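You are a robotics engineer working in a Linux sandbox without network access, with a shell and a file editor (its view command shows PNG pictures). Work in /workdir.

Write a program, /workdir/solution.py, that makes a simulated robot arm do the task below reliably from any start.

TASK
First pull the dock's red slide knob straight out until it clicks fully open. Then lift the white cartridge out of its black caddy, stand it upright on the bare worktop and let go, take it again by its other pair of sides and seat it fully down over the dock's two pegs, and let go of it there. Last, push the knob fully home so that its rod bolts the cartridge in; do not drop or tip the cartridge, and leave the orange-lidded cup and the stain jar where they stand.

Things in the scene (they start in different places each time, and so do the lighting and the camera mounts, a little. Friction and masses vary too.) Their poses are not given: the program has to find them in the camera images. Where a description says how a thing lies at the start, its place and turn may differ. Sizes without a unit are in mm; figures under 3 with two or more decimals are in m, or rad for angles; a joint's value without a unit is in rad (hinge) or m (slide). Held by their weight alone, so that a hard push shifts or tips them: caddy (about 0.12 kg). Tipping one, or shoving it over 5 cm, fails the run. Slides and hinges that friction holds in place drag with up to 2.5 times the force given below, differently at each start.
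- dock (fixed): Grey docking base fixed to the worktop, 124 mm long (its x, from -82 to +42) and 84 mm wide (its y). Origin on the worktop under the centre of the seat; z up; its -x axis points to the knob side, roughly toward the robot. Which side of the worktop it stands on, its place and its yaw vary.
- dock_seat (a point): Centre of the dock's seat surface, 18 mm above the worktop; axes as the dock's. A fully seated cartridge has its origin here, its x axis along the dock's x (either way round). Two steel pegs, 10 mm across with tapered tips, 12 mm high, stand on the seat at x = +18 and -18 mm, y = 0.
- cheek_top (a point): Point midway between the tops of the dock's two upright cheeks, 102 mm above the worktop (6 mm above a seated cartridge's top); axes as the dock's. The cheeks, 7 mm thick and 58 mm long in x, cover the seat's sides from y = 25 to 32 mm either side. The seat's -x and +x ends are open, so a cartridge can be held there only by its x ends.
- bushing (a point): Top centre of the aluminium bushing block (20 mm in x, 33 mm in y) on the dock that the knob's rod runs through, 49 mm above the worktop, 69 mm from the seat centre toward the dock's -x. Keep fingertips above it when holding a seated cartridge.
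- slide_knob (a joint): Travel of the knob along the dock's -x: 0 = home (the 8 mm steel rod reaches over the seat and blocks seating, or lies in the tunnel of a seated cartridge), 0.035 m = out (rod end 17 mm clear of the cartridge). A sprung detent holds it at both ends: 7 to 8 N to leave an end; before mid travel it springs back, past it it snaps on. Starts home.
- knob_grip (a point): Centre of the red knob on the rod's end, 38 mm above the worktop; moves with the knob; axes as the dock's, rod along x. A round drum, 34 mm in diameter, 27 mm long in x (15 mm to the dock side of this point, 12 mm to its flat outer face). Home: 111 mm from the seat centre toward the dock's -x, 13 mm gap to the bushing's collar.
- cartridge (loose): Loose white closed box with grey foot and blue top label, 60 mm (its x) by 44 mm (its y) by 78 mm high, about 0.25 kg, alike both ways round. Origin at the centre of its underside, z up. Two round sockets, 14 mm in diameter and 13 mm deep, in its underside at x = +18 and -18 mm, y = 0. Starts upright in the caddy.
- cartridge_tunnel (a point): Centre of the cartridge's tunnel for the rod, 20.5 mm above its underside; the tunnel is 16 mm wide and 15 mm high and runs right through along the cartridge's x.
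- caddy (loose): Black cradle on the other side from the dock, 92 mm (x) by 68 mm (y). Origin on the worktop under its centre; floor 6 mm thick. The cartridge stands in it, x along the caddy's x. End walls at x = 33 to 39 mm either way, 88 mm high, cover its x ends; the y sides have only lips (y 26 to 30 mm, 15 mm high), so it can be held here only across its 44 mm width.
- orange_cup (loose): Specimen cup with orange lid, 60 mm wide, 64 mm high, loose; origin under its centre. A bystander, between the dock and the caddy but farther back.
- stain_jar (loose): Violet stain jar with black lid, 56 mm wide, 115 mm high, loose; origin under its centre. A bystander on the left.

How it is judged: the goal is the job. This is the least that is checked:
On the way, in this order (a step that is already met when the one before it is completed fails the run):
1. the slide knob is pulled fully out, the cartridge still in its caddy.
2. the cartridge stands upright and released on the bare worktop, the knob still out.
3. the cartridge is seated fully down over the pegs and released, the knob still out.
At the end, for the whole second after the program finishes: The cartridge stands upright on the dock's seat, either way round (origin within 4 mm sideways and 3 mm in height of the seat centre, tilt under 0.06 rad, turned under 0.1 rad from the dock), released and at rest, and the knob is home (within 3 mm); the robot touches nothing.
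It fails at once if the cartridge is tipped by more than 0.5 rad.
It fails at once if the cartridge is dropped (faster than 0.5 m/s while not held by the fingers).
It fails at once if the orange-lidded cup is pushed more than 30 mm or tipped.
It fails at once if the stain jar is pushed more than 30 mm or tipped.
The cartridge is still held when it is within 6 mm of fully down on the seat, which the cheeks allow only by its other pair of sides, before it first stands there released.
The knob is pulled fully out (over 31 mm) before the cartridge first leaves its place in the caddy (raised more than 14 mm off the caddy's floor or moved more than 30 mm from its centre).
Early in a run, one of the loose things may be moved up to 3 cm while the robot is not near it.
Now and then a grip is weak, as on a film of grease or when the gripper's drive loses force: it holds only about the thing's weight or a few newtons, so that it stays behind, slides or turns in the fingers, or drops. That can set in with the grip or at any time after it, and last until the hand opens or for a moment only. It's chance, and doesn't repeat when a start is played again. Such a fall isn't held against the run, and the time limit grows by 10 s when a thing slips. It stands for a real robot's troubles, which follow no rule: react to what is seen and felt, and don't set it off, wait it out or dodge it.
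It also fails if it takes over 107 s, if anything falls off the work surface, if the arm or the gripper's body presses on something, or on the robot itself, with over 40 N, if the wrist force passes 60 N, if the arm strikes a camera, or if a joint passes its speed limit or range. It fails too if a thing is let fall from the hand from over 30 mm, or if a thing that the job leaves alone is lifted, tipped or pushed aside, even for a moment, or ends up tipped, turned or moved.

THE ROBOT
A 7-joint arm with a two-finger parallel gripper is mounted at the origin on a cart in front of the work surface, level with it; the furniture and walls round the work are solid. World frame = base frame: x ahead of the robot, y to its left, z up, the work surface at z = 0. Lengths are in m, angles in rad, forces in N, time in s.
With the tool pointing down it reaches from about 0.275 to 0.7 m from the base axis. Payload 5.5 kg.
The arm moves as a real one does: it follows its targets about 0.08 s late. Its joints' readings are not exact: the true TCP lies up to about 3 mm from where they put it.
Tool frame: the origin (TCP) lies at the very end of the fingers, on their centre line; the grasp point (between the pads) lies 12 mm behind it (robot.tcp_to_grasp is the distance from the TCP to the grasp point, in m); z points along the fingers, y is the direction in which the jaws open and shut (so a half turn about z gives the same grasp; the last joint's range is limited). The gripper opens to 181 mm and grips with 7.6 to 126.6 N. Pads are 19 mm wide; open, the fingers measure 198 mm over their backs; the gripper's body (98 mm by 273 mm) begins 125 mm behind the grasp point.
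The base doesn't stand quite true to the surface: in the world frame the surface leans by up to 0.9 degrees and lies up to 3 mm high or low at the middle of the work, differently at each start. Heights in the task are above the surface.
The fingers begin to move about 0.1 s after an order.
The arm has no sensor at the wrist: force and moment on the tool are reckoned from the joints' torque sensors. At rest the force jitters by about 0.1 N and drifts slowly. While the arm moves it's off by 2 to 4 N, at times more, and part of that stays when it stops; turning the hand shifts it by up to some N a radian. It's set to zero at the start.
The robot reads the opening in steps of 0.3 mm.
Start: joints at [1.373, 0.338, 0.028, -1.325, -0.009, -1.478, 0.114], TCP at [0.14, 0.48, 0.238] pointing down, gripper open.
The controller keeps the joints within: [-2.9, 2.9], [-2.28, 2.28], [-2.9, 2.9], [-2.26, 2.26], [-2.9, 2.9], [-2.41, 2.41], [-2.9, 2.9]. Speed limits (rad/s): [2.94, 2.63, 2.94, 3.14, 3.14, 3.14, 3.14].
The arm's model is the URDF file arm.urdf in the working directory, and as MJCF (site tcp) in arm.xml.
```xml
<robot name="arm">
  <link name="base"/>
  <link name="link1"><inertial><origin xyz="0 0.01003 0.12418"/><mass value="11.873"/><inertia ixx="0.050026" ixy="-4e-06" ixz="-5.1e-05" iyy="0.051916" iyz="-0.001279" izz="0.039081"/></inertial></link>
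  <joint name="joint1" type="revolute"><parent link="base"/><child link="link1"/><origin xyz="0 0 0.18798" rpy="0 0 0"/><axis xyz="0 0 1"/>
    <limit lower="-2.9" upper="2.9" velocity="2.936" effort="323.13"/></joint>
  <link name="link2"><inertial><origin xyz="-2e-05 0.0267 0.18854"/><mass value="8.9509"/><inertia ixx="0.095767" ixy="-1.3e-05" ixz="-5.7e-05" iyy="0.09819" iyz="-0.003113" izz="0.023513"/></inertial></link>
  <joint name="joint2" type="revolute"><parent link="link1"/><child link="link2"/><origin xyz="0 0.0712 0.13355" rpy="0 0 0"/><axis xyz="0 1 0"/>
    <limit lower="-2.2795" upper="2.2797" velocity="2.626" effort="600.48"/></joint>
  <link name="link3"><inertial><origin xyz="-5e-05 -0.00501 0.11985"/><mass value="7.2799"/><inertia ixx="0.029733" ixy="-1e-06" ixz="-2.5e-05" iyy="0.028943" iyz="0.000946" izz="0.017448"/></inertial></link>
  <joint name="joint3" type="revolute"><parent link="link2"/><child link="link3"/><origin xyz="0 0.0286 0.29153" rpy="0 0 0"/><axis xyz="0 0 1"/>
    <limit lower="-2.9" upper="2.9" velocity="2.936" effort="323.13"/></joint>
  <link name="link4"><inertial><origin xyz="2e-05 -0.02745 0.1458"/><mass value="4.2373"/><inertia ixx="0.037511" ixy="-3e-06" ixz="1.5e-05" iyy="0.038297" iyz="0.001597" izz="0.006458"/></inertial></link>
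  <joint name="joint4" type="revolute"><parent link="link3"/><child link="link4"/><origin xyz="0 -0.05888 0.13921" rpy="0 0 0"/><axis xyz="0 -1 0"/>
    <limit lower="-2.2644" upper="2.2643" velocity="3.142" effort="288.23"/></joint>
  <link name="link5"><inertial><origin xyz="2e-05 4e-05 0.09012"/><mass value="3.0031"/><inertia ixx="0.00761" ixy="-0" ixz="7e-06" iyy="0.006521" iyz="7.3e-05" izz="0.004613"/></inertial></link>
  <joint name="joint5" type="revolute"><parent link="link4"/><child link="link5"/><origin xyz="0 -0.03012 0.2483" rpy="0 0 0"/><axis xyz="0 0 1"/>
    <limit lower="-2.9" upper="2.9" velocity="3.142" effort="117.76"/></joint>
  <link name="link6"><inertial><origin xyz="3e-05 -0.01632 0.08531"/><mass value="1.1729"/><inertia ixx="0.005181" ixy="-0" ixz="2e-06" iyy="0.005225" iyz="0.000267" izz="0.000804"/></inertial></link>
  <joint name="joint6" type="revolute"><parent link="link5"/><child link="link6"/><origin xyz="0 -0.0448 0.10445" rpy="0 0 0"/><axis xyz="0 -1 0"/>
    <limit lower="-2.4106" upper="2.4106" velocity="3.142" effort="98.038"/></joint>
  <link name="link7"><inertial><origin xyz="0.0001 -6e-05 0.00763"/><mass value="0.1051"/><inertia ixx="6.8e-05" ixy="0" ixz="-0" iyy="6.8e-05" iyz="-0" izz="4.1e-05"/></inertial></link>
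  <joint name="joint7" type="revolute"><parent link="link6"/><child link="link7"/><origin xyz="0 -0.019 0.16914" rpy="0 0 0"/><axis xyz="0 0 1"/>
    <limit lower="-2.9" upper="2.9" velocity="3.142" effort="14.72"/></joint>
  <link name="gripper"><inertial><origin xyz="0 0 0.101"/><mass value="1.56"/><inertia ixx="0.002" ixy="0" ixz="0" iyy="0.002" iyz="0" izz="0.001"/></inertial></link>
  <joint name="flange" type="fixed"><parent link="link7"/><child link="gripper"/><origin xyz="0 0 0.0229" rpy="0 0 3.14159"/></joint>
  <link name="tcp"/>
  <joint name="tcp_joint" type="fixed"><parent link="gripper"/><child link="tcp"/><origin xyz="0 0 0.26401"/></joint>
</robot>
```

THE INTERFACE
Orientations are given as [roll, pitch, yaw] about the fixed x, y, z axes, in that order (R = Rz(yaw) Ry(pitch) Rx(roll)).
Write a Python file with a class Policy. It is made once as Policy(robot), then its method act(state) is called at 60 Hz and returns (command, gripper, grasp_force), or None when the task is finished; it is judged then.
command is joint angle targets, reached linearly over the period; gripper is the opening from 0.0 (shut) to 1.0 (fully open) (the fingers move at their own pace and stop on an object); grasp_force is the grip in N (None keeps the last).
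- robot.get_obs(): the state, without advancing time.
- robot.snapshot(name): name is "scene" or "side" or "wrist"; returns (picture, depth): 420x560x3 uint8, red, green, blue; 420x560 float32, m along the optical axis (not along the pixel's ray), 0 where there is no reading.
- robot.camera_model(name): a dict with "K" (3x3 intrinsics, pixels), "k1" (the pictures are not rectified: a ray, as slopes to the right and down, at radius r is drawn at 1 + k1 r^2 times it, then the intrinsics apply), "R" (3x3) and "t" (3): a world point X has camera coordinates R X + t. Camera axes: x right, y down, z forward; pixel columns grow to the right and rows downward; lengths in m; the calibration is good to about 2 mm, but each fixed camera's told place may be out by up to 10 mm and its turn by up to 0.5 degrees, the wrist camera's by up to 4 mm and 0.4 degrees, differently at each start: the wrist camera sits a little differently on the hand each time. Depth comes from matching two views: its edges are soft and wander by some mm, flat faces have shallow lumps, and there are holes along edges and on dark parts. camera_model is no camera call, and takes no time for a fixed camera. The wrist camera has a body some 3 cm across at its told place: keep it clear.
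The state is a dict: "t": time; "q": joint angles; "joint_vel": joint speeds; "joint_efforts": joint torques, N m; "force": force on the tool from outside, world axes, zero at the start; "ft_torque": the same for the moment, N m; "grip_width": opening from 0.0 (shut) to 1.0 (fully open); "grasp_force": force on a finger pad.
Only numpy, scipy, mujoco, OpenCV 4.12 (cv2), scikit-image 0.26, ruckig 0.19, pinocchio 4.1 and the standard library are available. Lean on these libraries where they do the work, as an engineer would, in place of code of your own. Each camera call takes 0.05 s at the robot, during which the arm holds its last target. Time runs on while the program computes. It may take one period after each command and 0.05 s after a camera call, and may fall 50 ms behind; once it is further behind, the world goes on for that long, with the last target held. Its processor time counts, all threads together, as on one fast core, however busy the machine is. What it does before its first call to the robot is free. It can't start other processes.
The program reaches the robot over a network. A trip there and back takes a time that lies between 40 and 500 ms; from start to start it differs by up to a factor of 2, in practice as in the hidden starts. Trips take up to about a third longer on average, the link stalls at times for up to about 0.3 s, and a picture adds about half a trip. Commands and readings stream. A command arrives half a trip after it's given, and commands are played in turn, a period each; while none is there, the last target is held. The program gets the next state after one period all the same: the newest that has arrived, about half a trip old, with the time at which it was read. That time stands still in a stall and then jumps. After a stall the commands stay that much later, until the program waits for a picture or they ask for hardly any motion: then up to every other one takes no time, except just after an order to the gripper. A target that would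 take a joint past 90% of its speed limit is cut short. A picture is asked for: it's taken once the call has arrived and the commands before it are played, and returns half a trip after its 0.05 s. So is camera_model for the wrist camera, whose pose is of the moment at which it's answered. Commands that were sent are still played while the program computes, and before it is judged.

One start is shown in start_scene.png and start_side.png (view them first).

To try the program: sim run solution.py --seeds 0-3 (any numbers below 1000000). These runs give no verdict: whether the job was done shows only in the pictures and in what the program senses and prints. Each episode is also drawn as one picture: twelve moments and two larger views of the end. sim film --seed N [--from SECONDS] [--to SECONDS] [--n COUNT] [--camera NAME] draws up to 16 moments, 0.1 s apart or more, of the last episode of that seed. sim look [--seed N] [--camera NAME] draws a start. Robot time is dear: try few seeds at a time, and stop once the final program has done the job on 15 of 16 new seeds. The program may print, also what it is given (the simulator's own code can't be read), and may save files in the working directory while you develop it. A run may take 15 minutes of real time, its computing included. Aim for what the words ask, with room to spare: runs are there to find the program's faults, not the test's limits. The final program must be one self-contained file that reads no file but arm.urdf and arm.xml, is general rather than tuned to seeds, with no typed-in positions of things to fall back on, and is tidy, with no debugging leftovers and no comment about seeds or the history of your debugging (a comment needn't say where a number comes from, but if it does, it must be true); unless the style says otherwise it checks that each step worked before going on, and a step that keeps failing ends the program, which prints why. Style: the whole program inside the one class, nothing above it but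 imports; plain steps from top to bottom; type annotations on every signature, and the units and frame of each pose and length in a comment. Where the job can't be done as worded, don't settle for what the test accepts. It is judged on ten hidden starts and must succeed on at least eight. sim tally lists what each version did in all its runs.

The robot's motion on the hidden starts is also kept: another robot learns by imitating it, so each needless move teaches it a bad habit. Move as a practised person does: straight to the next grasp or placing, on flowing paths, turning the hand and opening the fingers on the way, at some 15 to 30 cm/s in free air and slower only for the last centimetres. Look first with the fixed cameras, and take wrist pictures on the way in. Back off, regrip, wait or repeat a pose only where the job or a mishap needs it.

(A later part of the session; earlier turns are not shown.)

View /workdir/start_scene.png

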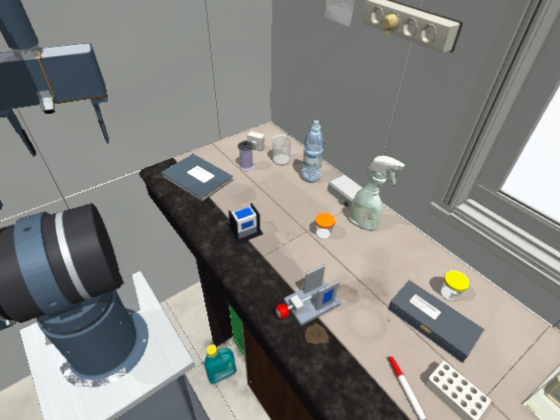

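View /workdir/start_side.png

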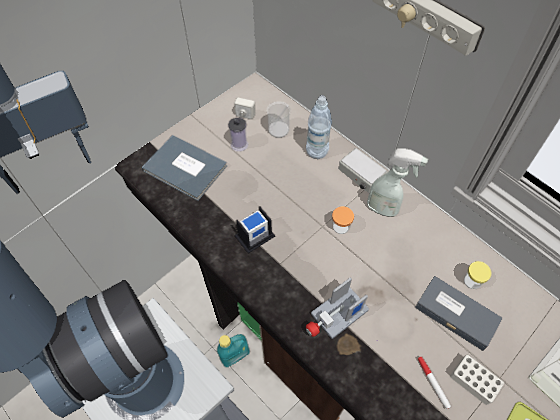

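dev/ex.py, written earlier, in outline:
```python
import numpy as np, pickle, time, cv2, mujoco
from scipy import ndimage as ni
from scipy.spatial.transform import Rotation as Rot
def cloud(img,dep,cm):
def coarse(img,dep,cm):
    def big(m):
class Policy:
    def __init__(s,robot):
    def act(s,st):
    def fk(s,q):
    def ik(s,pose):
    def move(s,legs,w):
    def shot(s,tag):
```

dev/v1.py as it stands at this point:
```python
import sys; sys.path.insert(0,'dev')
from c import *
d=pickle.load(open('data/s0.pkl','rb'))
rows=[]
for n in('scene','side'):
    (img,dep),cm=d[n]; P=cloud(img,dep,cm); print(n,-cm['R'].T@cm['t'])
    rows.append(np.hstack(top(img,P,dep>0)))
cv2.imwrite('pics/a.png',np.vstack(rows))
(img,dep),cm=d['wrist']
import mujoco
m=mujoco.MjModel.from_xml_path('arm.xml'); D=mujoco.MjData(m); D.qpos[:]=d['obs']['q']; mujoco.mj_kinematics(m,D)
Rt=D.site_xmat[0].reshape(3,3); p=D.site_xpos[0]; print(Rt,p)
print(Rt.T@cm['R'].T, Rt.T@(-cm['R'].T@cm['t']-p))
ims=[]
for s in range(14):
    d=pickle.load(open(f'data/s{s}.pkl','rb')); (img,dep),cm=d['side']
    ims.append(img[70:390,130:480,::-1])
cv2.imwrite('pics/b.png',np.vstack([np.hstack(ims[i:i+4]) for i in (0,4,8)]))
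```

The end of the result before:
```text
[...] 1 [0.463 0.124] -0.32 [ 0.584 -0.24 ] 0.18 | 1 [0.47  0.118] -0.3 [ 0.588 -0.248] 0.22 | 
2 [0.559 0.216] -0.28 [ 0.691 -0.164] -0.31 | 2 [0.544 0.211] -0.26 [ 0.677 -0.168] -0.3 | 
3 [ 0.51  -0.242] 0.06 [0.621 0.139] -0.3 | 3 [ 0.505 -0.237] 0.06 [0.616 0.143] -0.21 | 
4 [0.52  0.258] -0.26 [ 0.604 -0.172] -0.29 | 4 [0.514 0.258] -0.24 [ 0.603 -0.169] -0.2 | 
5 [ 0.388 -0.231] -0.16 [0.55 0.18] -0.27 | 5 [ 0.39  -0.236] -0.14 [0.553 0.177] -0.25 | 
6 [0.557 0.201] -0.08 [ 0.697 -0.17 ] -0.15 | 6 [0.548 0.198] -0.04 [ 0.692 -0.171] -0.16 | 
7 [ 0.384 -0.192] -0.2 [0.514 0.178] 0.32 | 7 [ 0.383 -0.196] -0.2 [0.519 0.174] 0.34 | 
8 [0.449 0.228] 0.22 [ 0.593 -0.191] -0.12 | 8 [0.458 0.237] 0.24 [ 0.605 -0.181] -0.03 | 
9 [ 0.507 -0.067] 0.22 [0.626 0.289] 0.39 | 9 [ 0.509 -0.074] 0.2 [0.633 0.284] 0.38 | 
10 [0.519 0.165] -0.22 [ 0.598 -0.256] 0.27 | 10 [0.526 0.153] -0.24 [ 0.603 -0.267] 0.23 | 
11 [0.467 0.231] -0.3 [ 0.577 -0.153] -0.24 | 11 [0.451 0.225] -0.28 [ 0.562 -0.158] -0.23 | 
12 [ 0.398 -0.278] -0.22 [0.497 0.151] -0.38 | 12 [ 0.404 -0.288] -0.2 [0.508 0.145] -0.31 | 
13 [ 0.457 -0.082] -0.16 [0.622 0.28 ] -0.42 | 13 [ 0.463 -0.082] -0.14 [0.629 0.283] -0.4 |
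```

```bash
cd /workdir; cat > dev/run.sh <<'E'
#!/bin/bash
# usage: run.sh prog seeds prefix
sim run $1 --seeds $2 > o.txt; awk -v P=$3 '/^seed/{s=$2; sub(":","",s)} /FILE/{print "mv "$2" data/"P s".pkl"}' o.txt | sh; grep -v FILE o.txt
E
chmod +x dev/run.sh; dev/run.sh dev/ex.py 9-11 e
cat > dev/v4.py <<'E'
import sys,pickle,cv2,numpy as np
rows=[]
for s in (9,10,11):
    d=pickle.load(open(f'data/e{s}.pkl','rb'))
    rows.append(np.hstack([p[1][0][:300,60:500,::-1] for p in d['pics']]))
    if s==9:
        r=[]
        for p in d['pics']:
            dep=p[1][1][:300,60:500]; dd=cv2.applyColorMap(np.clip((dep-.22)/.22*255,0,255).astype(np.uint8),cv2.COLORMAP_TURBO); dd[dep==0]=0; r.append(dd)
        rows.append(np.hstack(r))
cv2.imwrite('pics/a.png',np.vstack(rows))
E
python dev/v4.py
```

View /workdir/pics/a.png

```text
seed 9: ran (11.03 s)
  peaks (forces smoothed over 0.04 s; joint_speed as a share of its limit): {'wrist_N': 2.85, 'joint_speed': 0.56}
  printed:
    [-0.0127276   0.00174715  0.00221682] [ 0.50758117 -0.06785358] 0.22000000000000108 [0.62611368 0.28858474] 0.34719999416582364
seed 10: ran (11.34 s)
  peaks (forces smoothed over 0.04 s; joint_speed as a share of its limit): {'wrist_N': 3.83, 'joint_speed': 0.51}
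  printed:
    [-0.01212838  0.0103241   0.00823675] [0.51852478 0.16529883] -0.2199999999999993 [ 0.59774728 -0.25624299] 0.2899462082749299
seed 11: ran (10.56 s)
  peaks (forces smoothed over 0.04 s; joint_speed as a share of its limit): {'wrist_N': 3.3, 'joint_speed': 0.52}
  printed:
    [ 0.00812346 -0.00245018 -0.00124372] [0.46591565 0.22997332] -0.27999999999999936 [ 0.57618724 -0.15253238] -0.2291215586259889
seed 9 drawn, picture: /workdir/pics/film_17_9.png
seed 10 drawn, picture: /workdir/pics/film_17_10.png
seed 11 drawn, picture: /workdir/pics/film_17_11.png
3 run
```

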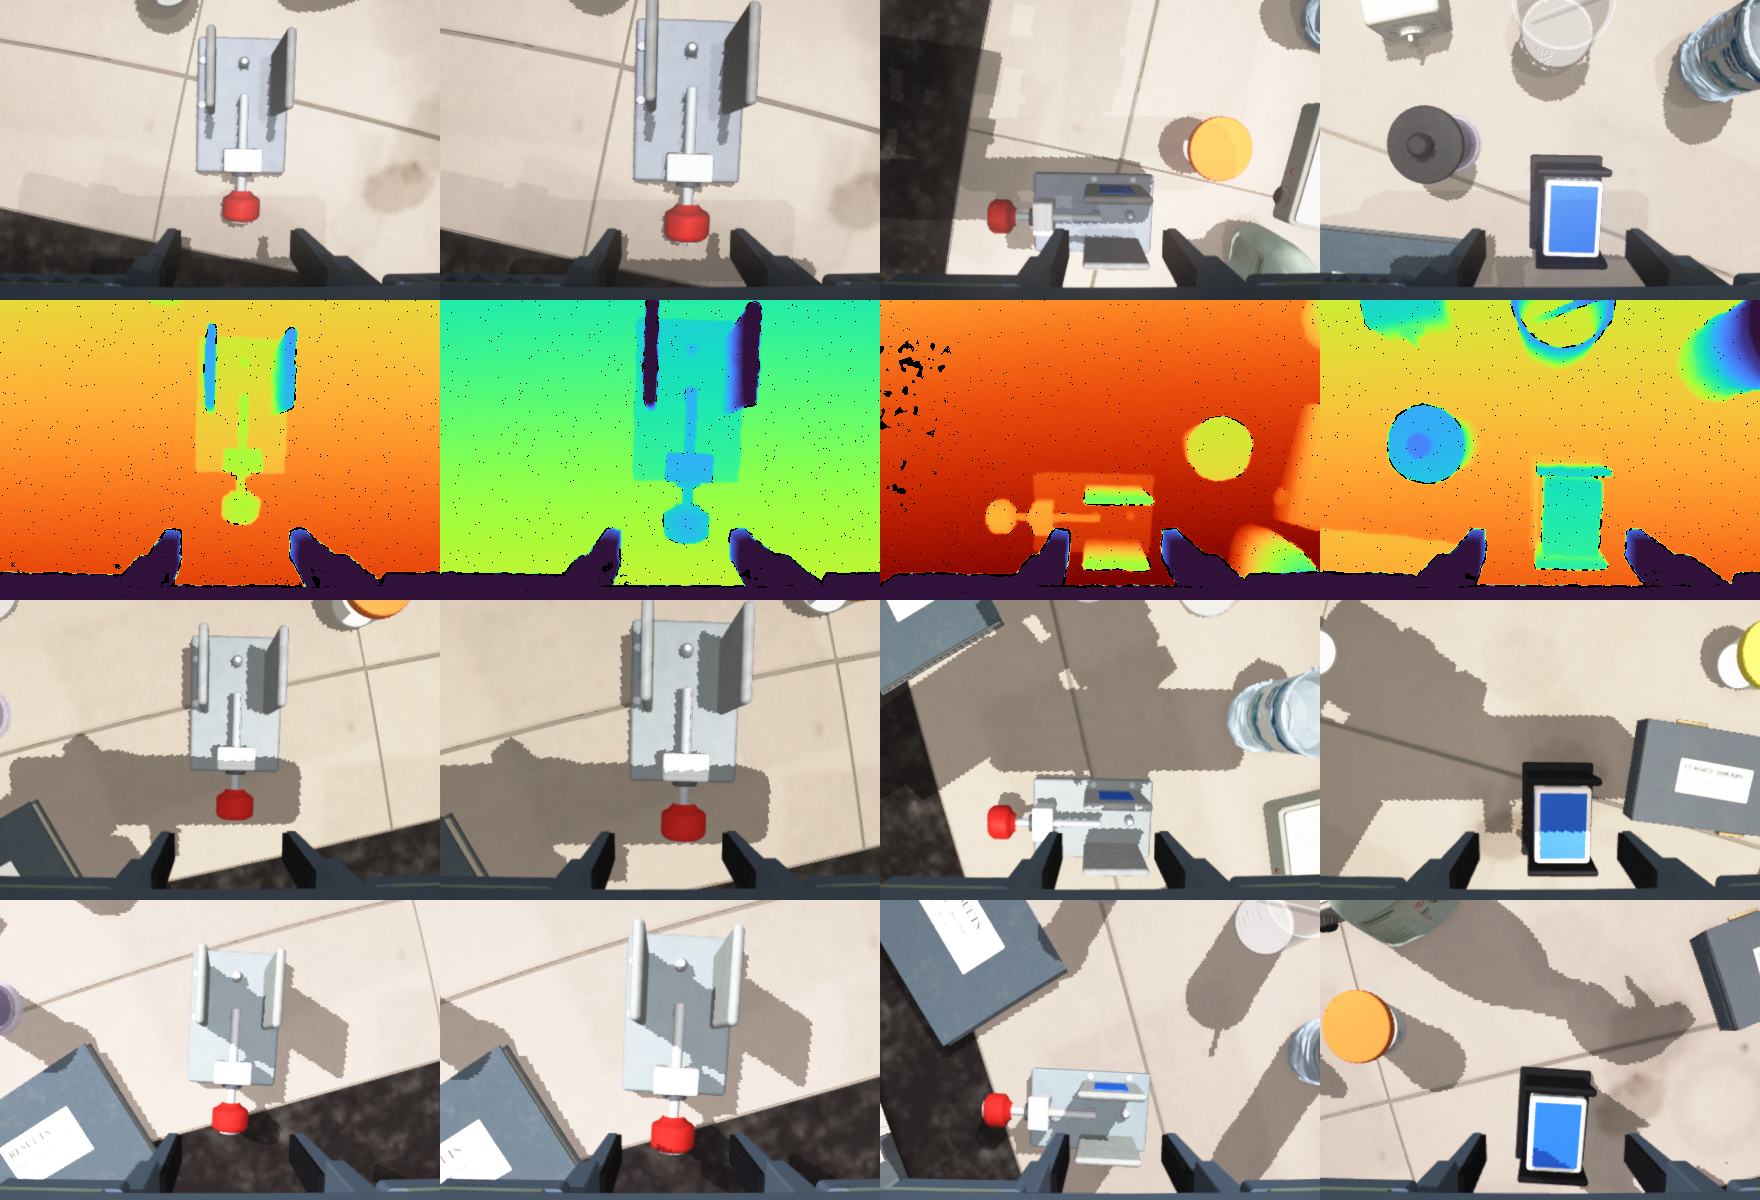

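```bash
cd /workdir; cat > dev/v5.py <<'E'
import sys; sys.path.insert(0,'dev')
from ex import *
np.set_printoptions(precision=4,suppress=True)
r=[]
for s in (9,10,11):
    d=pickle.load(open(f'data/e{s}.pkl','rb'))
    r.append(cv2.resize(d['pics'][1][1][0][:270,235:385,::-1],None,fx=4,fy=4,interpolation=cv2.INTER_CUBIC))
    for tag,(img,dep),cm,ob,q in d['pics']:
        P=cloud(img,dep,cm); p=P[(dep>0)&(abs(P[...,2])<.012)][::3]; A=np.c_[p[:,:2]-[.55,0],np.ones(len(p))]; k=np.ones(len(p),bool)
        for th in(.006,.004,.003,.002,.002):
            c=np.linalg.lstsq(A[k],p[k,2],rcond=None)[0]; rr=p[:,2]-A@c; k=abs(rr)<th
        print(s,tag,np.degrees(c[:2]),c[2]*1e3,rr[k].std()*1e3,(ob['q']-q)*1e3,ob['force'],ob['grip_width']*181,ob['t'])
cv2.imwrite('pics/a.png',np.hstack(r))
E
python dev/v5.py
```

View /workdir/pics/a.png

View /workdir/pics/film_17_10.png

```text
9 k140 [-0.5053 -0.0017] -0.31534045717213083 0.7701599232124317 [-0.3118 -2.0265 -0.0006 -0.6245  0.2996  1.0577  0.2156] [-3.0698 -3.2843 -2.2836] 69.94983410749835 3.7917
9 k80 [-0.5494  0.0191] -0.13015319175925438 0.7297441830083582 [ 0.0766  1.0825  0.0112  0.7428 -0.0551 -0.233  -0.5838] [-3.0177 -2.8761  0.1731] 69.94983410749835 5.0583
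9 d170 [-0.9697  0.1493] -2.1204275773855894 0.7933772157595368 [-0.1107 -0.6761  0.0528 -0.941   0.0314  0.406   0.5207] [-1.2259  0.8018 -1.4904] 60.11313868613139 7.475
9 c130 [-0.4891  0.0653] -0.9379669400332097 0.7738721592293675 [ 0.7616  0.3946  0.0934  0.2136 -0.1224  0.0191 -0.3439] [-2.5475 -3.4206 -0.8895] 89.89646648971467 9.6667
10 k140 [-0.581  0.836] -3.602807546582383 0.7705535997877399 [-1.4837 -2.9448  0.0281 -1.2196  0.4542 -0.3162 -0.2093] [1.1381 2.2204 1.1867] 69.94983410749835 3.4167
10 k80 [-0.8581  0.7753] -4.7789045498797975 0.73370822704336 [ 0.2493  1.2132  0.0286  0.7321 -0.052   0.0183 -0.0028] [ 1.8169  1.5747 -0.2752] 69.94983410749835 4.75
10 d170 [-1.1818  0.549 ] -4.696386412532521 0.7932384666521186 [ 0.4355 -1.1474  0.0716 -1.0911  0.2379  0.4624  0.6135] [-1.2369  0.3904  1.0967] 60.11313868613139 7.3667
10 c130 [-0.7409  0.8457] -1.1406507586244699 0.7679287792926172 [-0.0565  0.8811  0.0816 -0.274  -0.8435  0.1004 -0.1035] [-0.1347  2.0499 -0.036 ] 89.89646648971467 9.9583
11 k140 [-0.1506 -0.3808] -7.670409345651601 0.774848933390568 [-0.8485 -1.0806  0.0327 -0.7416  0.3755 -0.1333 -0.2288] [-2.8556  1.7034  0.6033] 69.94983410749835 3.2667
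11 k80 [-0.0895 -0.3317] -6.578013953615175 0.7420484031270834 [-0.7411  0.6265  0.0263  0.1399 -0.0992  0.0272 -0.0021] [-1.3113  2.1577  1.1356] 69.94983410749835 4.575
11 d170 [ 0.3284 -0.2115] -6.0271294343256985 0.7973810128629569 [ 0.4879 -1.4438  0.067  -0.8138  0.2653  0.4426  0.5613] [-0.6672  1.5821 -0.7471] 60.11313868613139 6.975
11 c130 [ 0.087  -0.1844] -5.988512006726643 0.7672579184547069 [-0.3797  1.2087  0.0747 -0.2717 -0.9939 -0.1013 -0.2664] [-2.999   0.9848  0.878 ] 89.89646648971467 9.2
```

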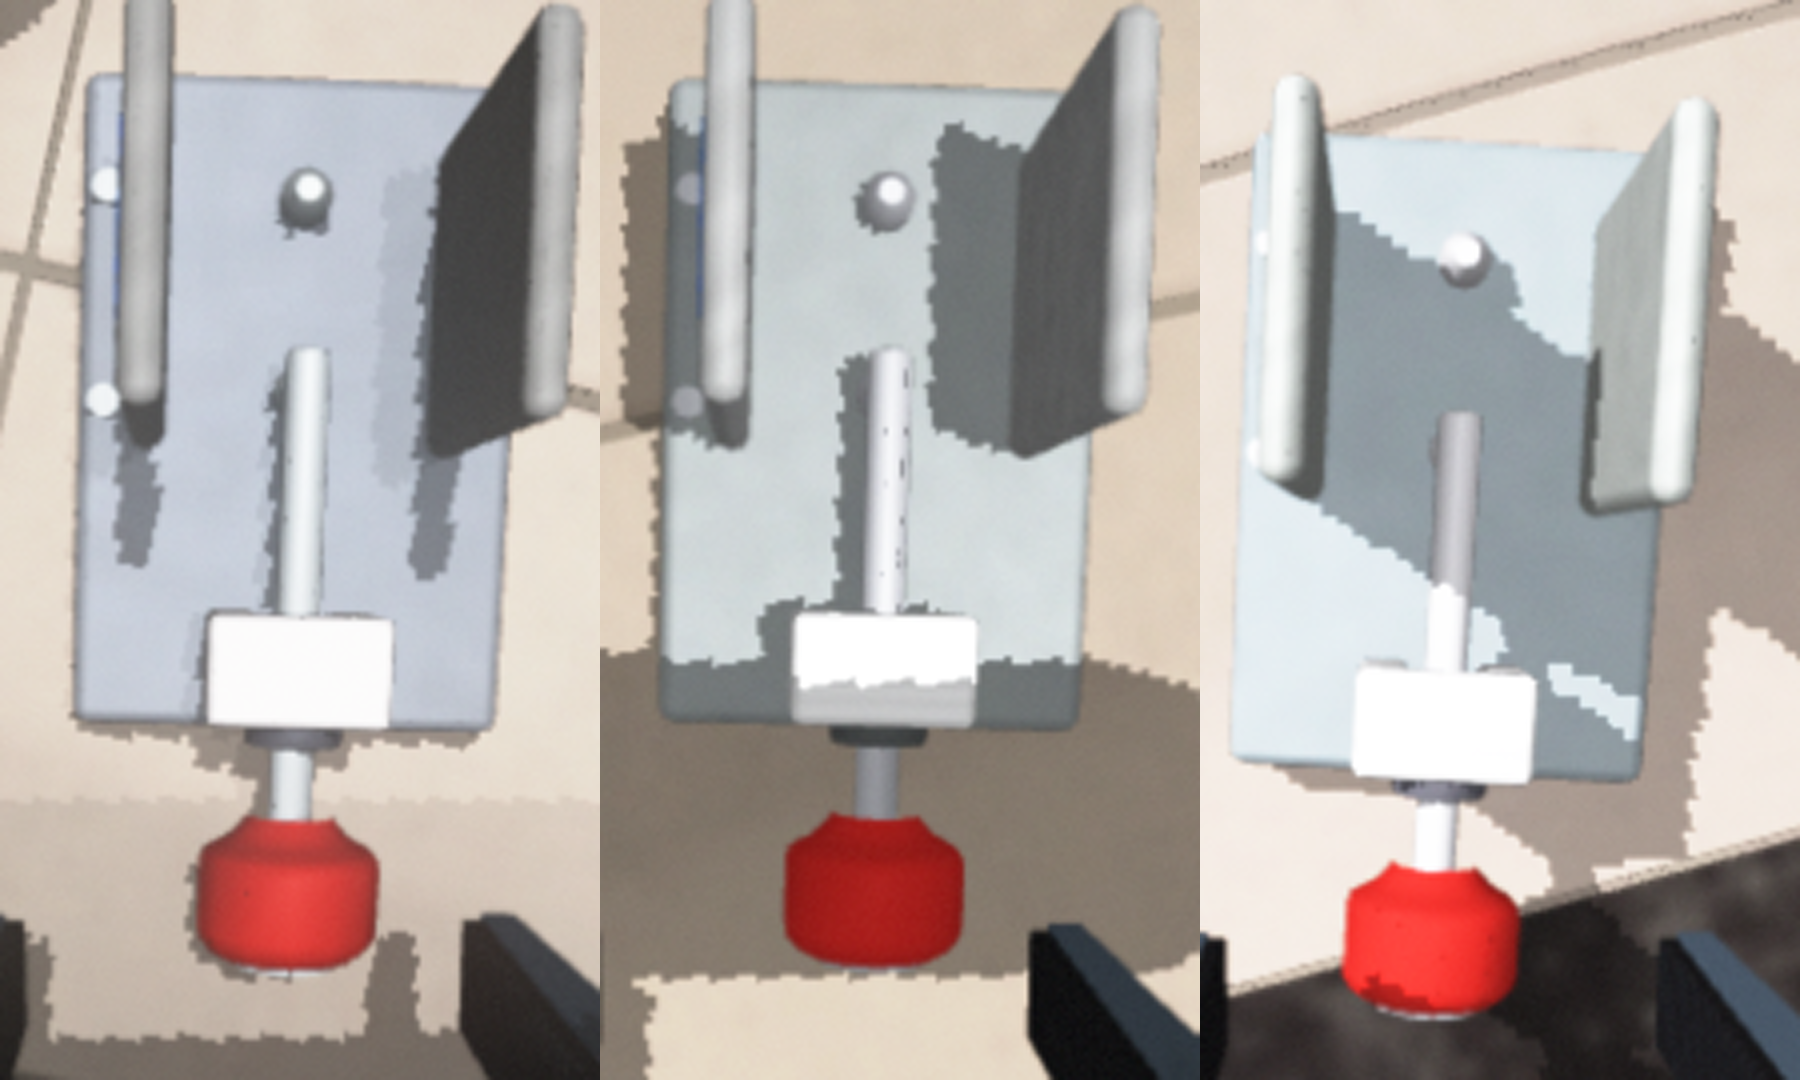

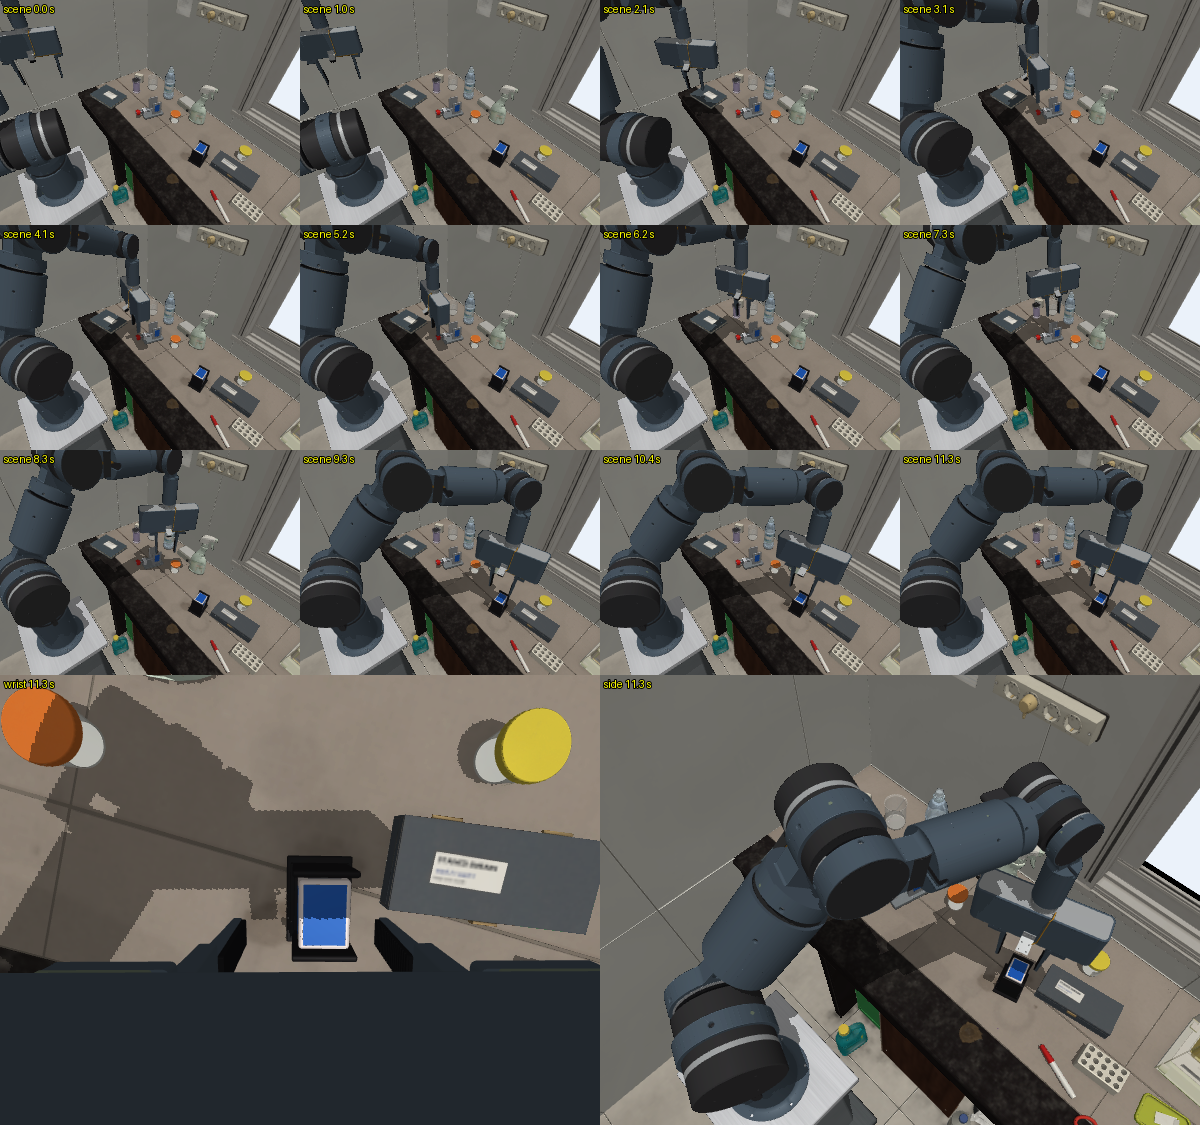

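```bash
cd /workdir; cat > dev/v6.py <<'E'
import sys; sys.path.insert(0,'dev')
from ex import *
np.set_printoptions(precision=2,suppress=True,linewidth=160)
d=pickle.load(open('data/e10.pkl','rb')); pol=Policy(None)
for i,(st,q) in enumerate(d['log']):
    if q is None or i%4 or i>260: continue
    print(i,round(st['t'],3),pol.fk(q)[0]*1e3,(pol.fk(st['q'])[0]-pol.fk(q)[0])*1e3,(st['q']-q)*1e3,st['force'],round(st['grip_width']*181,1))
for tag,im,cm,ob,q in d['pics']:
    c=-cm['R'].T@cm['t']
    for qq in (q,ob['q']):
        p,R=pol.fk(qq); print(tag,R.T@(c-p)*1e3,end=' ')
    print(ob['t'])
E
python dev/v6.py
```

```text
4 0.617 [140.36 479.58 238.04] [-0.02  0.02  0.01] [-0.08  1.14 -0.    1.65  0.15 -1.51 -0.16] [ 0.04 -0.01  0.15] 180.9
8 0.683 [141.06 478.92 237.93] [-0.71  0.69  0.12] [ 1.57  2.17 -0.01  3.44  0.12 -2.26 -0.23] [-0.06 -0.12 -0.04] 180.9
12 0.742 [144.21 475.9  237.43] [-3.87  3.7   0.62] [ 9.06  6.83 -0.   11.41 -0.01 -5.59 -0.51] [ 0.15  0.01 -0.06] 180.9
16 0.792 [151.39 469.02 236.29] [-11.04  10.58   1.75] [ 26.33  17.08  -0.    29.01  -0.27 -12.94  -0.92] [ 0.04 -0.03  0.16] 180.9
20 0.867 [162.58 458.3  234.52] [-22.24  21.31   3.53] [ 53.93  32.17   0.    55.01  -0.67 -23.84  -0.86] [ 0.12 -0.15 -0.08] 177.3
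24 0.908 [176.23 445.22 232.35] [-35.89  34.41   5.84] [ 88.65  48.8    0.01  84.33  -1.11 -36.26   0.28] [ 0.23  0.01 -0.14] 170.8
28 0.908 [190.56 431.49 230.07] [-50.21  48.13   8.11] [126.32  64.76   0.01 112.37  -1.53 -48.34   2.76] [ 0.23  0.01 -0.14] 170.8
32 1.083 [204.91 417.75 227.8 ] [-54.54  53.44   9.16] [142.22  64.01  -0.07 113.18  -1.93 -47.27   6.52] [ 0.1   0.74 -0.02] 134.2
36 1.133 [219.25 404.   225.52] [-65.74  62.74  11.25] [174.24  70.29  -0.09 126.98  -2.26 -56.45  11.43] [ 1.04 -1.02 -1.57] 123.2
40 1.217 [233.6  390.26 223.24] [-76.24  74.51  13.8 ] [206.55  75.05   0.14 140.07  -2.46 -61.21  17.43] [-3.75  4.3   0.41] 104.9
44 1.283 [247.95 376.51 220.96] [-81.    79.74  13.24] [225.52  73.52   0.09 135.65  -2.7  -59.17  24.43] [-2.09  2.94  0.2 ] 90.4
48 1.35 [262.3  362.76 218.69] [-81.54  78.88  12.4 ] [232.93  63.91   0.01 119.64  -2.88 -56.05  32.29] [-1.12  0.23 -1.26] 76.8
52 1.417 [276.65 349.02 216.41] [-80.76  77.75  12.87] [236.71  50.78  -0.03 103.01  -3.01 -52.44  39.83] [-1.86  1.43 -0.08] 71.6
56 1.467 [290.99 335.27 214.13] [-83.71  80.95  14.15] [250.42  41.12  -0.04  93.74  -3.06 -51.42  45.56] [-0.25  1.04  1.15] 70.5
60 1.525 [305.34 321.53 211.85] [-84.99  82.68  15.07] [259.18  29.49  -0.03  81.09  -3.05 -48.96  50.79] [-1.77  0.94  0.5 ] 70.2
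64 1.617 [319.69 307.78 209.57] [-79.25  77.43  14.46] [246.78  13.5   -0.03  58.63  -2.99 -41.9   51.99] [-0.41  1.63  0.08] 69.9
68 1.683 [334.04 294.03 207.3 ] [-79.16  77.28  14.4 ] [249.12   2.09  -0.03  43.81  -2.87 -38.67  54.44] [-0.96  1.15  0.86] 69.9
72 1.75 [348.39 280.32 204.99] [-79.11  77.12  14.37] [250.5   -9.39  -0.04  29.01  -2.69 -35.52  55.44] [-0.86  0.86  0.56] 69.9
76 1.808 [362.8  266.96 202.35] [-80.93  78.38  15.01] [255.95 -21.36  -0.03  15.49  -2.43 -33.95  51.01] [-1.68  1.4   0.45] 69.9
80 1.883 [377.36 254.56 198.82] [-79.33  75.24  16.  ] [247.88 -35.84  -0.02  -0.45  -2.07 -32.45  28.21] [-1.68  1.35  0.63] 69.9
84 1.917 [392.12 243.48 194.04] [-86.93  79.4   19.67] [264.6  -52.96  -0.03 -12.43  -1.56 -37.52 -10.83] [-1.96  1.76 -1.15] 69.9
88 1.975 [407.07 233.57 188.18] [-89.25  77.32  24.13] [261.6  -73.88  -0.03 -27.62  -0.97 -41.91 -73.  ] [-0.8   2.8  -0.16] 69.9
92 2.083 [422.11 224.25 181.76] [-80.68  64.59  28.97] [ 222.84  -95.42   -0.04  -43.27   -0.3   -43.02 -152.82] [-0.7   2.61  0.51] 69.9
96 2.15 [437.16 215.05 175.24] [-82.05  59.53  33.07] [ 211.23 -114.73   -0.03  -59.01    0.4   -46.99 -226.37] [-1.58  3.01  1.8 ] 69.9
100 2.217 [452.22 205.84 168.72] [-84.47  54.11  35.35] [ 199.59 -131.07   -0.04  -77.04    1.14  -49.21 -294.58] [-0.54  0.57  0.3 ] 69.9
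104 2.275 [467.28 196.63 162.2 ] [-88.17  51.76  37.52] [ 193.94 -146.07   -0.05  -94.5     1.9   -49.73 -346.07] [-1.35  0.52  0.38] 69.9
108 2.35 [482.29 187.46 155.7 ] [-86.8   49.02  38.3 ] [ 179.91 -153.57   -0.04 -106.94    2.66  -44.8  -370.23] [-1.08  0.83  0.39] 69.9
112 2.408 [496.44 178.8  149.56] [-87.87  49.56  39.24] [ 175.23 -161.56   -0.02 -119.83    3.41  -39.63 -388.03] [ 1.24  2.58 -0.05] 69.9
116 2.442 [507.83 171.84 144.63] [-91.85  52.04  40.92] [ 178.77 -172.09   -0.02 -133.61    4.01  -36.58 -411.58] [-0.45  3.28  1.04] 69.9
120 2.55 [514.92 167.5  141.56] [-75.14  41.95  32.91] [ 138.25 -144.82   -0.   -121.43    4.39  -22.92 -338.22] [0.45 2.73 0.2 ] 69.9
124 2.617 [517.9  165.68 140.27] [-63.4   34.96  27.51] [ 112.31 -124.15    0.   -108.4     4.55  -15.83 -284.13] [0.56 2.18 0.71] 69.9
128 2.683 [518.51 165.31 140.01] [-49.18  26.54  21.26] [  83.35  -97.92    0.    -88.26    4.58   -9.9  -217.29] [0.8  2.29 0.21] 69.9
132 2.75 [518.52 165.3  140.  ] [-34.59  17.87  14.85] [  54.91  -70.     -0.    -65.01    4.57   -5.39 -148.41] [0.46 1.63 0.6 ] 69.9
136 2.817 [518.52 165.3  140.  ] [-21.43   9.85   8.68] [ 29.87 -43.26  -0.   -42.03   4.52  -2.44 -86.98] [ 1.54  2.37 -0.66] 69.9
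140 2.883 [518.52 165.3  140.  ] [-11.4    3.08   3.44] [ 11.17 -21.43  -0.03 -23.46   3.37  -0.91 -41.47] [ 2.8   1.44 -0.7 ] 69.9
144 3.433 [518.52 165.3  140.  ] [-0.08 -0.6   1.19] [-1.32 -2.94  0.03 -1.12  0.42 -0.32 -0.19] [1.09 2.05 0.94] 69.9
148 3.5 [518.52 165.3  139.89] [ 0.02 -0.3   1.41] [-0.8  -3.02  0.03 -0.6   0.32 -0.59 -0.15] [1.66 2.08 0.72] 69.9
152 3.567 [518.52 165.3  138.33] [ 0.06 -0.11  2.94] [-0.42 -3.88  0.03  2.52  0.27 -4.57 -0.16] [1.91 2.05 0.23] 69.9
156 3.633 [518.52 165.3  132.68] [0.1  0.01 8.26] [ -0.17  -7.26   0.03  12.94   0.38 -18.69  -0.28] [2.3  1.97 0.63] 69.9
160 3.692 [518.52 165.3  121.28] [ 0.24  0.12 19.28] [ -0.   -15.3    0.02  32.97   0.72 -46.83  -0.59] [2.71 1.85 1.14] 69.9
164 3.725 [518.52 165.3  106.12] [ 0.25  0.15 34.23] [  0.11 -27.65   0.03  58.11   1.25 -84.5   -1.06] [2.29 1.6  1.14] 69.9
168 3.833 [518.52 165.3   92.32] [ 1.18  0.55 47.41] [   0.21  -39.12    0.02   79.61    1.73 -115.95   -1.47] [1.56 1.22 0.88] 69.9
172 3.9 [518.52 165.3   83.83] [ 4.91  2.11 54.33] [   0.24  -45.23    0.03   90.86    1.85 -125.42   -1.65] [2.21 1.86 2.4 ] 69.9
176 3.95 [518.52 165.3   80.55] [ 6.97  2.94 52.65] [   0.24  -44.71    0.02   86.82    1.65 -116.2    -1.58] [4.02 2.38 4.01] 69.9
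180 4.025 [518.52 165.3   80.01] [ 6.95  3.02 38.77] [  0.25 -34.43   0.03  61.88   1.25 -80.64  -1.15] [1.43 1.25 1.38] 69.9
184 4.083 [518.52 165.3   80.  ] [ 5.57  2.52 24.89] [  0.25 -22.54   0.04  39.32   0.9  -49.56  -0.74] [ 2.36  2.46 -0.04] 69.9
188 4.167 [518.52 165.3   80.  ] [3.03 1.55 8.33] [  0.24  -6.07   0.05  15.84   0.5  -16.76  -0.29] [ 0.91  2.04 -0.68] 69.9
192 4.233 [518.52 165.3   80.  ] [1.73 1.   1.4 ] [ 0.24  1.67  0.06  7.32  0.25 -4.55 -0.1 ] [ 2.05  2.78 -0.26] 69.9
196 4.775 [518.52 165.3   80.  ] [ 0.14  0.21 -0.29] [ 0.24  0.93  0.04  0.67 -0.05  0.02 -0.  ] [ 1.43  2.13 -0.48] 69.9
200 4.8 [518.52 165.3   80.27] [ 0.15  0.21 -0.46] [ 0.25  0.98  0.04  0.21 -0.07  0.68  0.  ] [ 1.26  1.84 -0.24] 69.9
204 4.8 [518.52 165.3   82.6 ] [ 0.15  0.21 -2.79] [ 0.24  3.32  0.04 -3.14 -0.17  6.37  0.09] [ 1.26  1.84 -0.24] 69.9
208 4.8 [518.52 165.3   89.63] [ 0.15  0.21 -9.82] [  0.22  10.22   0.04 -13.46  -0.49  23.59   0.35] [ 1.26  1.84 -0.24] 69.9
212 5.05 [518.52 165.3  102.6 ] [  0.03   0.16 -22.62] [  0.18  21.71   0.04 -33.83  -1.01  55.58   0.81] [ 1.53  2.04 -0.63] 69.9
216 5.083 [518.54 165.3  120.24] [  0.01   0.16 -40.26] [  0.12  36.72   0.04 -62.86  -1.67  99.59   1.54] [ 1.32  2.12 -0.59] 69.9
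220 5.175 [518.87 165.22 139.  ] [ -0.35   0.23 -59.03] [  0.37  50.22   0.05 -97.21  -2.25 147.38   7.3 ] [ 1.31  1.89 -0.61] 69.9
224 5.25 [520.39 164.88 154.6 ] [ -1.88   0.55 -74.65] [   1.87   57.45    0.04 -131.78   -2.6   189.13   31.31] [ 1.22  1.78 -0.59] 69.7
228 5.308 [523.83 164.11 164.6 ] [ -5.31   1.34 -84.6 ] [   5.42   56.04    0.05 -163.09   -2.66  219.15   85.28] [ 1.18  2.06 -0.99] 63.9
232 5.358 [529.22 162.91 169.  ] [-10.59   2.58 -88.49] [  10.95   46.17    0.05 -190.12   -2.5   236.96  169.18] [ 2.68  2.46 -1.43] 61.2
236 5.45 [535.78 161.44 169.97] [-22.22   1.69 -84.13] [  17.6    25.99    0.05 -209.29   -2.17  225.18  271.24] [ 1.74  1.92 -3.76] 60.1
240 5.508 [542.66 159.9  170.  ] [-30.     2.61 -74.02] [  24.43    1.88    0.06 -217.5    -1.83  206.52  378.17] [ 1.6   2.28 -3.76] 60.1
244 5.542 [549.56 158.36 170.  ] [-36.51   4.15 -65.97] [  31.13  -20.18    0.04 -228.96   -1.49  196.33  485.14] [ 0.12  0.97 -3.75] 60.1
248 5.542 [556.45 156.82 170.  ] [-43.41   5.69 -65.97] [  37.66  -35.46    0.04 -254.12   -1.14  206.22  591.98] [ 0.12  0.97 -3.75] 60.1
252 5.717 [563.35 155.28 170.  ] [-44.28   8.93 -16.34] [  44.05  -87.16    0.   -190.     -0.81  102.55  664.31] [1.14 0.41 0.54] 60.1
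256 5.783 [570.25 153.73 170.  ] [-46.93  11.38  -4.24] [  48.99 -105.06    0.06 -184.45   -0.42   83.92  714.94] [0.08 2.43 0.44] 60.1
260 5.85 [577.14 152.19 170.  ] [-48.03  12.68   2.85] [  50.77 -116.84    0.02 -184.31   -0.09   76.59  738.57] [1.27 1.87 0.45] 60.1
k140 [  66.45   -8.78 -245.16] k140 [  66.62   -9.86 -243.93] 3.4167
k80 [  66.78  -10.16 -243.48] k80 [  66.62   -9.86 -243.93] 4.75
d170 [  66.83  -10.22 -244.29] d170 [  66.62   -9.85 -243.93] 7.3667
c130 [  66.53   -9.71 -243.22] c130 [  66.62   -9.85 -243.93] 9.9583
```

```bash
cd /workdir; cat > dev/v7.py <<'E'
import sys; sys.path.insert(0,'dev')
from ex import *
np.set_printoptions(precision=2,suppress=True,linewidth=180)
pol=Policy(None)
for s in (10,11):
  d=pickle.load(open(f'data/e{s}.pkl','rb')); on=0
  for i,(st,q) in enumerate(d['log']):
    if q is None or i%2: continue
    z=pol.fk(q)[0][2]
    if z<.1399 and not on: on=i
    if on and i<on+76: print(i,round(st['t'],3),pol.fk(q)[0]*1e3,(pol.fk(st['q'])[0])*1e3,st['joint_vel'][[1,3,5]],st['joint_efforts'][[1,3,5]])
E
python dev/v7.py
```

```text
148 3.5 [518.52 165.3  139.89] [518.54 164.99 141.3 ] [0. 0. 0.] [-28.7   44.85   5.12]
150 3.533 [518.52 165.3  139.45] [518.57 165.11 141.33] [0. 0. 0.] [-27.69  44.79   5.14]
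152 3.567 [518.52 165.3  138.33] [518.58 165.18 141.27] [0.01 0.   0.  ] [-29.17  44.72   5.17]
154 3.6 [518.52 165.3  136.17] [518.57 165.24 141.12] [0.01 0.   0.  ] [-30.91  44.71   5.27]
156 3.633 [518.52 165.3  132.68] [518.62 165.31 140.94] [0.01 0.   0.01] [-32.62  44.77   4.53]
158 3.658 [518.52 165.3  127.68] [518.73 165.39 140.77] [0.01 0.   0.01] [-33.69  44.76   4.18]
160 3.692 [518.52 165.3  121.28] [518.77 165.42 140.56] [ 0.01 -0.    0.  ] [-33.97  44.04   4.43]
162 3.708 [518.52 165.3  113.88] [518.77 165.43 140.45] [ 0.01 -0.    0.01] [-34.11  43.5    4.52]
164 3.725 [518.52 165.3  106.12] [518.78 165.44 140.35] [ 0.01 -0.    0.01] [-34.66  43.31   4.42]
166 3.758 [518.52 165.3   98.72] [518.79 165.45 140.17] [0.01 0.   0.  ] [-34.89  42.37   4.55]
168 3.833 [518.52 165.3   92.32] [519.71 165.85 139.73] [0.02 0.   0.08] [-22.23  19.99   6.02]
170 3.867 [518.52 165.3   87.32] [521.29 166.53 139.32] [ 0.03 -0.    0.17] [-12.2   -4.07   6.77]
172 3.9 [518.52 165.3   83.83] [523.44 167.41 138.16] [ 0.05 -0.08  0.27] [ -0.21 -21.59   6.64]
174 3.917 [518.52 165.3   81.67] [524.34 167.77 136.98] [ 0.07 -0.15  0.32] [  5.82 -25.19   6.67]
176 3.95 [518.52 165.3   80.55] [525.5  168.24 133.2 ] [ 0.1  -0.26  0.41] [ 13.25 -23.19   6.61]
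178 4.0 [518.52 165.3   80.11] [525.77 168.4  124.3 ] [ 0.16 -0.37  0.52] [ 13.17 -12.61   6.34]
180 4.025 [518.52 165.3   80.01] [525.48 168.32 118.77] [ 0.18 -0.39  0.54] [ 6.26 -5.85  5.78]
182 4.058 [518.52 165.3   80.  ] [524.78 168.08 110.87] [ 0.21 -0.39  0.53] [-9.38  2.28  5.1 ]
184 4.083 [518.52 165.3   80.  ] [524.09 167.82 104.89] [ 0.22 -0.36  0.5 ] [-25.75   8.1    4.21]
186 4.117 [518.52 165.3   80.  ] [523.04 167.43  97.42] [ 0.21 -0.3   0.42] [-48.48  13.66   3.6 ]
188 4.167 [518.52 165.3   80.  ] [521.55 166.85  88.33] [ 0.16 -0.19  0.27] [-75.79  16.97   3.43]
190 4.2 [518.52 165.3   80.  ] [520.8  166.55  84.12] [ 0.12 -0.13  0.18] [-85.93  14.57   3.32]
192 4.233 [518.52 165.3   80.  ] [520.25 166.3   81.4 ] [ 0.07 -0.07  0.11] [-87.4   12.1    3.57]
194 4.267 [518.52 165.3   80.  ] [519.98 166.17  80.01] [ 0.02 -0.04  0.05] [-80.97   9.2    3.84]
196 4.775 [518.52 165.3   80.  ] [518.66 165.51  79.71] [-0.01 -0.   -0.  ] [-98.92   2.32   4.18]
198 4.8 [518.52 165.3   80.03] [518.68 165.51  79.81] [-0.01 -0.    0.  ] [-98.7    2.36   4.19]
200 4.8 [518.52 165.3   80.27] [518.68 165.51  79.81] [-0.01 -0.    0.  ] [-98.7    2.36   4.19]
202 4.8 [518.52 165.3   81.  ] [518.68 165.51  79.81] [-0.01 -0.    0.  ] [-98.7    2.36   4.19]
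204 4.8 [518.52 165.3   82.6 ] [518.68 165.51  79.81] [-0.01 -0.    0.  ] [-98.7    2.36   4.19]
206 4.8 [518.52 165.3   85.4 ] [518.68 165.51  79.81] [-0.01 -0.    0.  ] [-98.7    2.36   4.19]
208 4.8 [518.52 165.3   89.63] [518.68 165.51  79.81] [-0.01 -0.    0.  ] [-98.7    2.36   4.19]
210 4.8 [518.52 165.3   95.4 ] [518.68 165.51  79.81] [-0.01 -0.    0.  ] [-98.7    2.36   4.19]
212 5.05 [518.52 165.3  102.6 ] [518.55 165.46  79.98] [ 0. -0.  0.] [-101.05    2.47    4.12]
214 5.075 [518.52 165.3  111.  ] [518.55 165.45  79.98] [ 0. -0. -0.] [-101.13    2.48    4.16]
216 5.083 [518.54 165.3  120.24] [518.55 165.46  79.98] [ 0. -0.  0.] [-101.19    2.46    4.09]
218 5.117 [518.62 165.28 129.76] [518.54 165.45  79.97] [0. 0. 0.] [-101.33    2.46    4.11]
220 5.175 [518.87 165.22 139.  ] [518.52 165.45  79.96] [-0. -0.  0.] [-101.5     2.47    4.12]
222 5.217 [519.42 165.1  147.4 ] [518.51 165.44  79.96] [-0.  0. -0.] [-101.85    2.55    4.1 ]
152 3.367 [465.92 229.97 139.73] [465.85 229.55 140.02] [0. 0. 0.] [-31.24  45.18   4.62]
154 3.392 [465.92 229.97 139.  ] [465.87 229.56 140.  ] [ 0.  0. -0.] [-30.86  45.18   4.6 ]
156 3.425 [465.92 229.97 137.4 ] [465.91 229.56 140.  ] [0. 0. 0.] [-30.33  45.13   4.61]
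158 3.467 [465.92 229.97 134.6 ] [465.95 229.58 140.01] [-0.  0.  0.] [-29.69  44.97   4.55]
160 3.483 [465.92 229.97 130.37] [465.97 229.58 140.01] [-0.  0.  0.] [-29.36  44.86   4.58]
162 3.533 [465.92 229.97 124.64] [466.07 229.62 140.  ] [0.   0.   0.01] [-26.31  42.08   4.99]
164 3.567 [465.92 229.97 117.67] [466.37 229.8  139.94] [0.01 0.   0.04] [-21.74  35.05   5.54]
166 3.6 [465.92 229.97 110.  ] [467.09 230.24 139.76] [ 0.02 -0.    0.07] [-21.09  26.78   5.09]
168 3.633 [465.92 229.97 102.33] [467.98 230.8  139.46] [0.02 0.   0.09] [-17.12  13.47   5.84]
170 3.667 [465.92 229.97  95.36] [469.37 231.65 138.94] [ 0.04 -0.02  0.17] [-4.53 -9.97  7.22]
172 3.7 [465.92 229.97  89.63] [471.07 232.66 137.41] [ 0.06 -0.12  0.29] [  9.74 -23.77   7.2 ]
174 3.717 [465.92 229.97  85.4 ] [471.76 233.07 135.99] [ 0.08 -0.18  0.35] [ 15.21 -24.33   7.06]
176 3.717 [465.92 229.97  82.6 ] [471.76 233.07 135.99] [ 0.08 -0.18  0.35] [ 15.21 -24.33   7.06]
178 3.717 [465.92 229.97  81.  ] [471.76 233.07 135.99] [ 0.08 -0.18  0.35] [ 15.21 -24.33   7.06]
180 3.717 [465.92 229.97  80.27] [471.76 233.07 135.99] [ 0.08 -0.18  0.35] [ 15.21 -24.33   7.06]
182 3.717 [465.92 229.97  80.03] [471.76 233.07 135.99] [ 0.08 -0.18  0.35] [ 15.21 -24.33   7.06]
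184 3.717 [465.92 229.97  80.  ] [471.76 233.07 135.99] [ 0.08 -0.18  0.35] [ 15.21 -24.33   7.06]
186 3.717 [465.92 229.97  80.  ] [471.76 233.07 135.99] [ 0.08 -0.18  0.35] [ 15.21 -24.33   7.06]
188 3.958 [465.92 229.97  80.  ] [466.33 229.96  94.46] [ 0.06 -0.03  0.02] [-98.36  18.55   4.13]
190 4.0 [465.92 229.97  80.  ] [466.27 229.93  93.77] [-0.   -0.    0.02] [-78.75  11.64   4.12]
192 4.033 [465.92 229.97  80.  ] [466.61 230.12  93.79] [ 0.   -0.    0.05] [-60.45  -1.64   6.82]
194 4.067 [465.92 229.97  80.  ] [467.91 230.97  93.53] [-0.   -0.06  0.22] [-14.91 -16.4    7.91]
196 4.1 [465.92 229.97  80.  ] [469.66 231.88  92.23] [ 0.03 -0.14  0.3 ] [  4.56 -14.59   5.05]
198 4.6 [465.92 229.97  80.  ] [466.04 229.63  79.72] [-0.  0. -0.] [-50.61   6.94   4.42]
200 4.633 [465.92 229.97  80.01] [465.99 229.72  79.72] [-0. -0.  0.] [-51.22   6.74   4.36]
202 4.658 [465.92 229.97  80.11] [465.96 229.79  79.72] [-0. -0. -0.] [-51.85   6.72   4.35]
204 4.692 [465.92 229.97  80.55] [465.92 229.87  79.72] [ 0. -0.  0.] [-52.66   6.68   4.35]
206 4.725 [465.92 229.97  81.67] [465.89 229.93  79.72] [ 0. -0.  0.] [-53.39   6.55   4.31]
208 4.733 [465.92 229.97  83.83] [465.89 229.94  79.72] [ 0. -0. -0.] [-53.63   6.55   4.3 ]
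210 4.767 [465.92 229.97  87.32] [465.86 229.98  79.72] [ 0. -0. -0.] [-54.34   6.48   4.31]
212 4.825 [465.92 229.97  92.32] [465.85 230.01  79.72] [0. 0. 0.] [-57.38   7.11   3.96]
214 4.858 [465.92 229.97  98.83] [465.85 230.01  79.72] [ 0. -0. -0.] [-63.95   9.79   2.71]
216 4.9 [465.92 229.97 106.67] [465.85 230.01  79.72] [ 0. -0.  0.] [-84.28  19.31  -1.77]
218 4.925 [465.92 229.97 115.55] [465.83 230.01  79.72] [ 0.    0.   -0.02] [-105.4    30.15   -6.45]
220 4.958 [465.95 229.96 125.  ] [464.82 229.35  79.89] [-0.02  0.01 -0.17] [-132.88   52.07   -8.56]
222 4.992 [466.1  229.92 134.45] [462.63 227.91  81.02] [-0.06  0.08 -0.32] [-154.46   66.63   -7.58]
224 5.008 [466.48 229.81 143.33] [461.6  227.23  82.25] [-0.09  0.14 -0.38] [-160.04   69.47   -6.64]
226 5.067 [467.22 229.6  151.17] [460.06 226.04  90.48] [-0.18  0.31 -0.52] [-159.48   68.53   -6.86]
```

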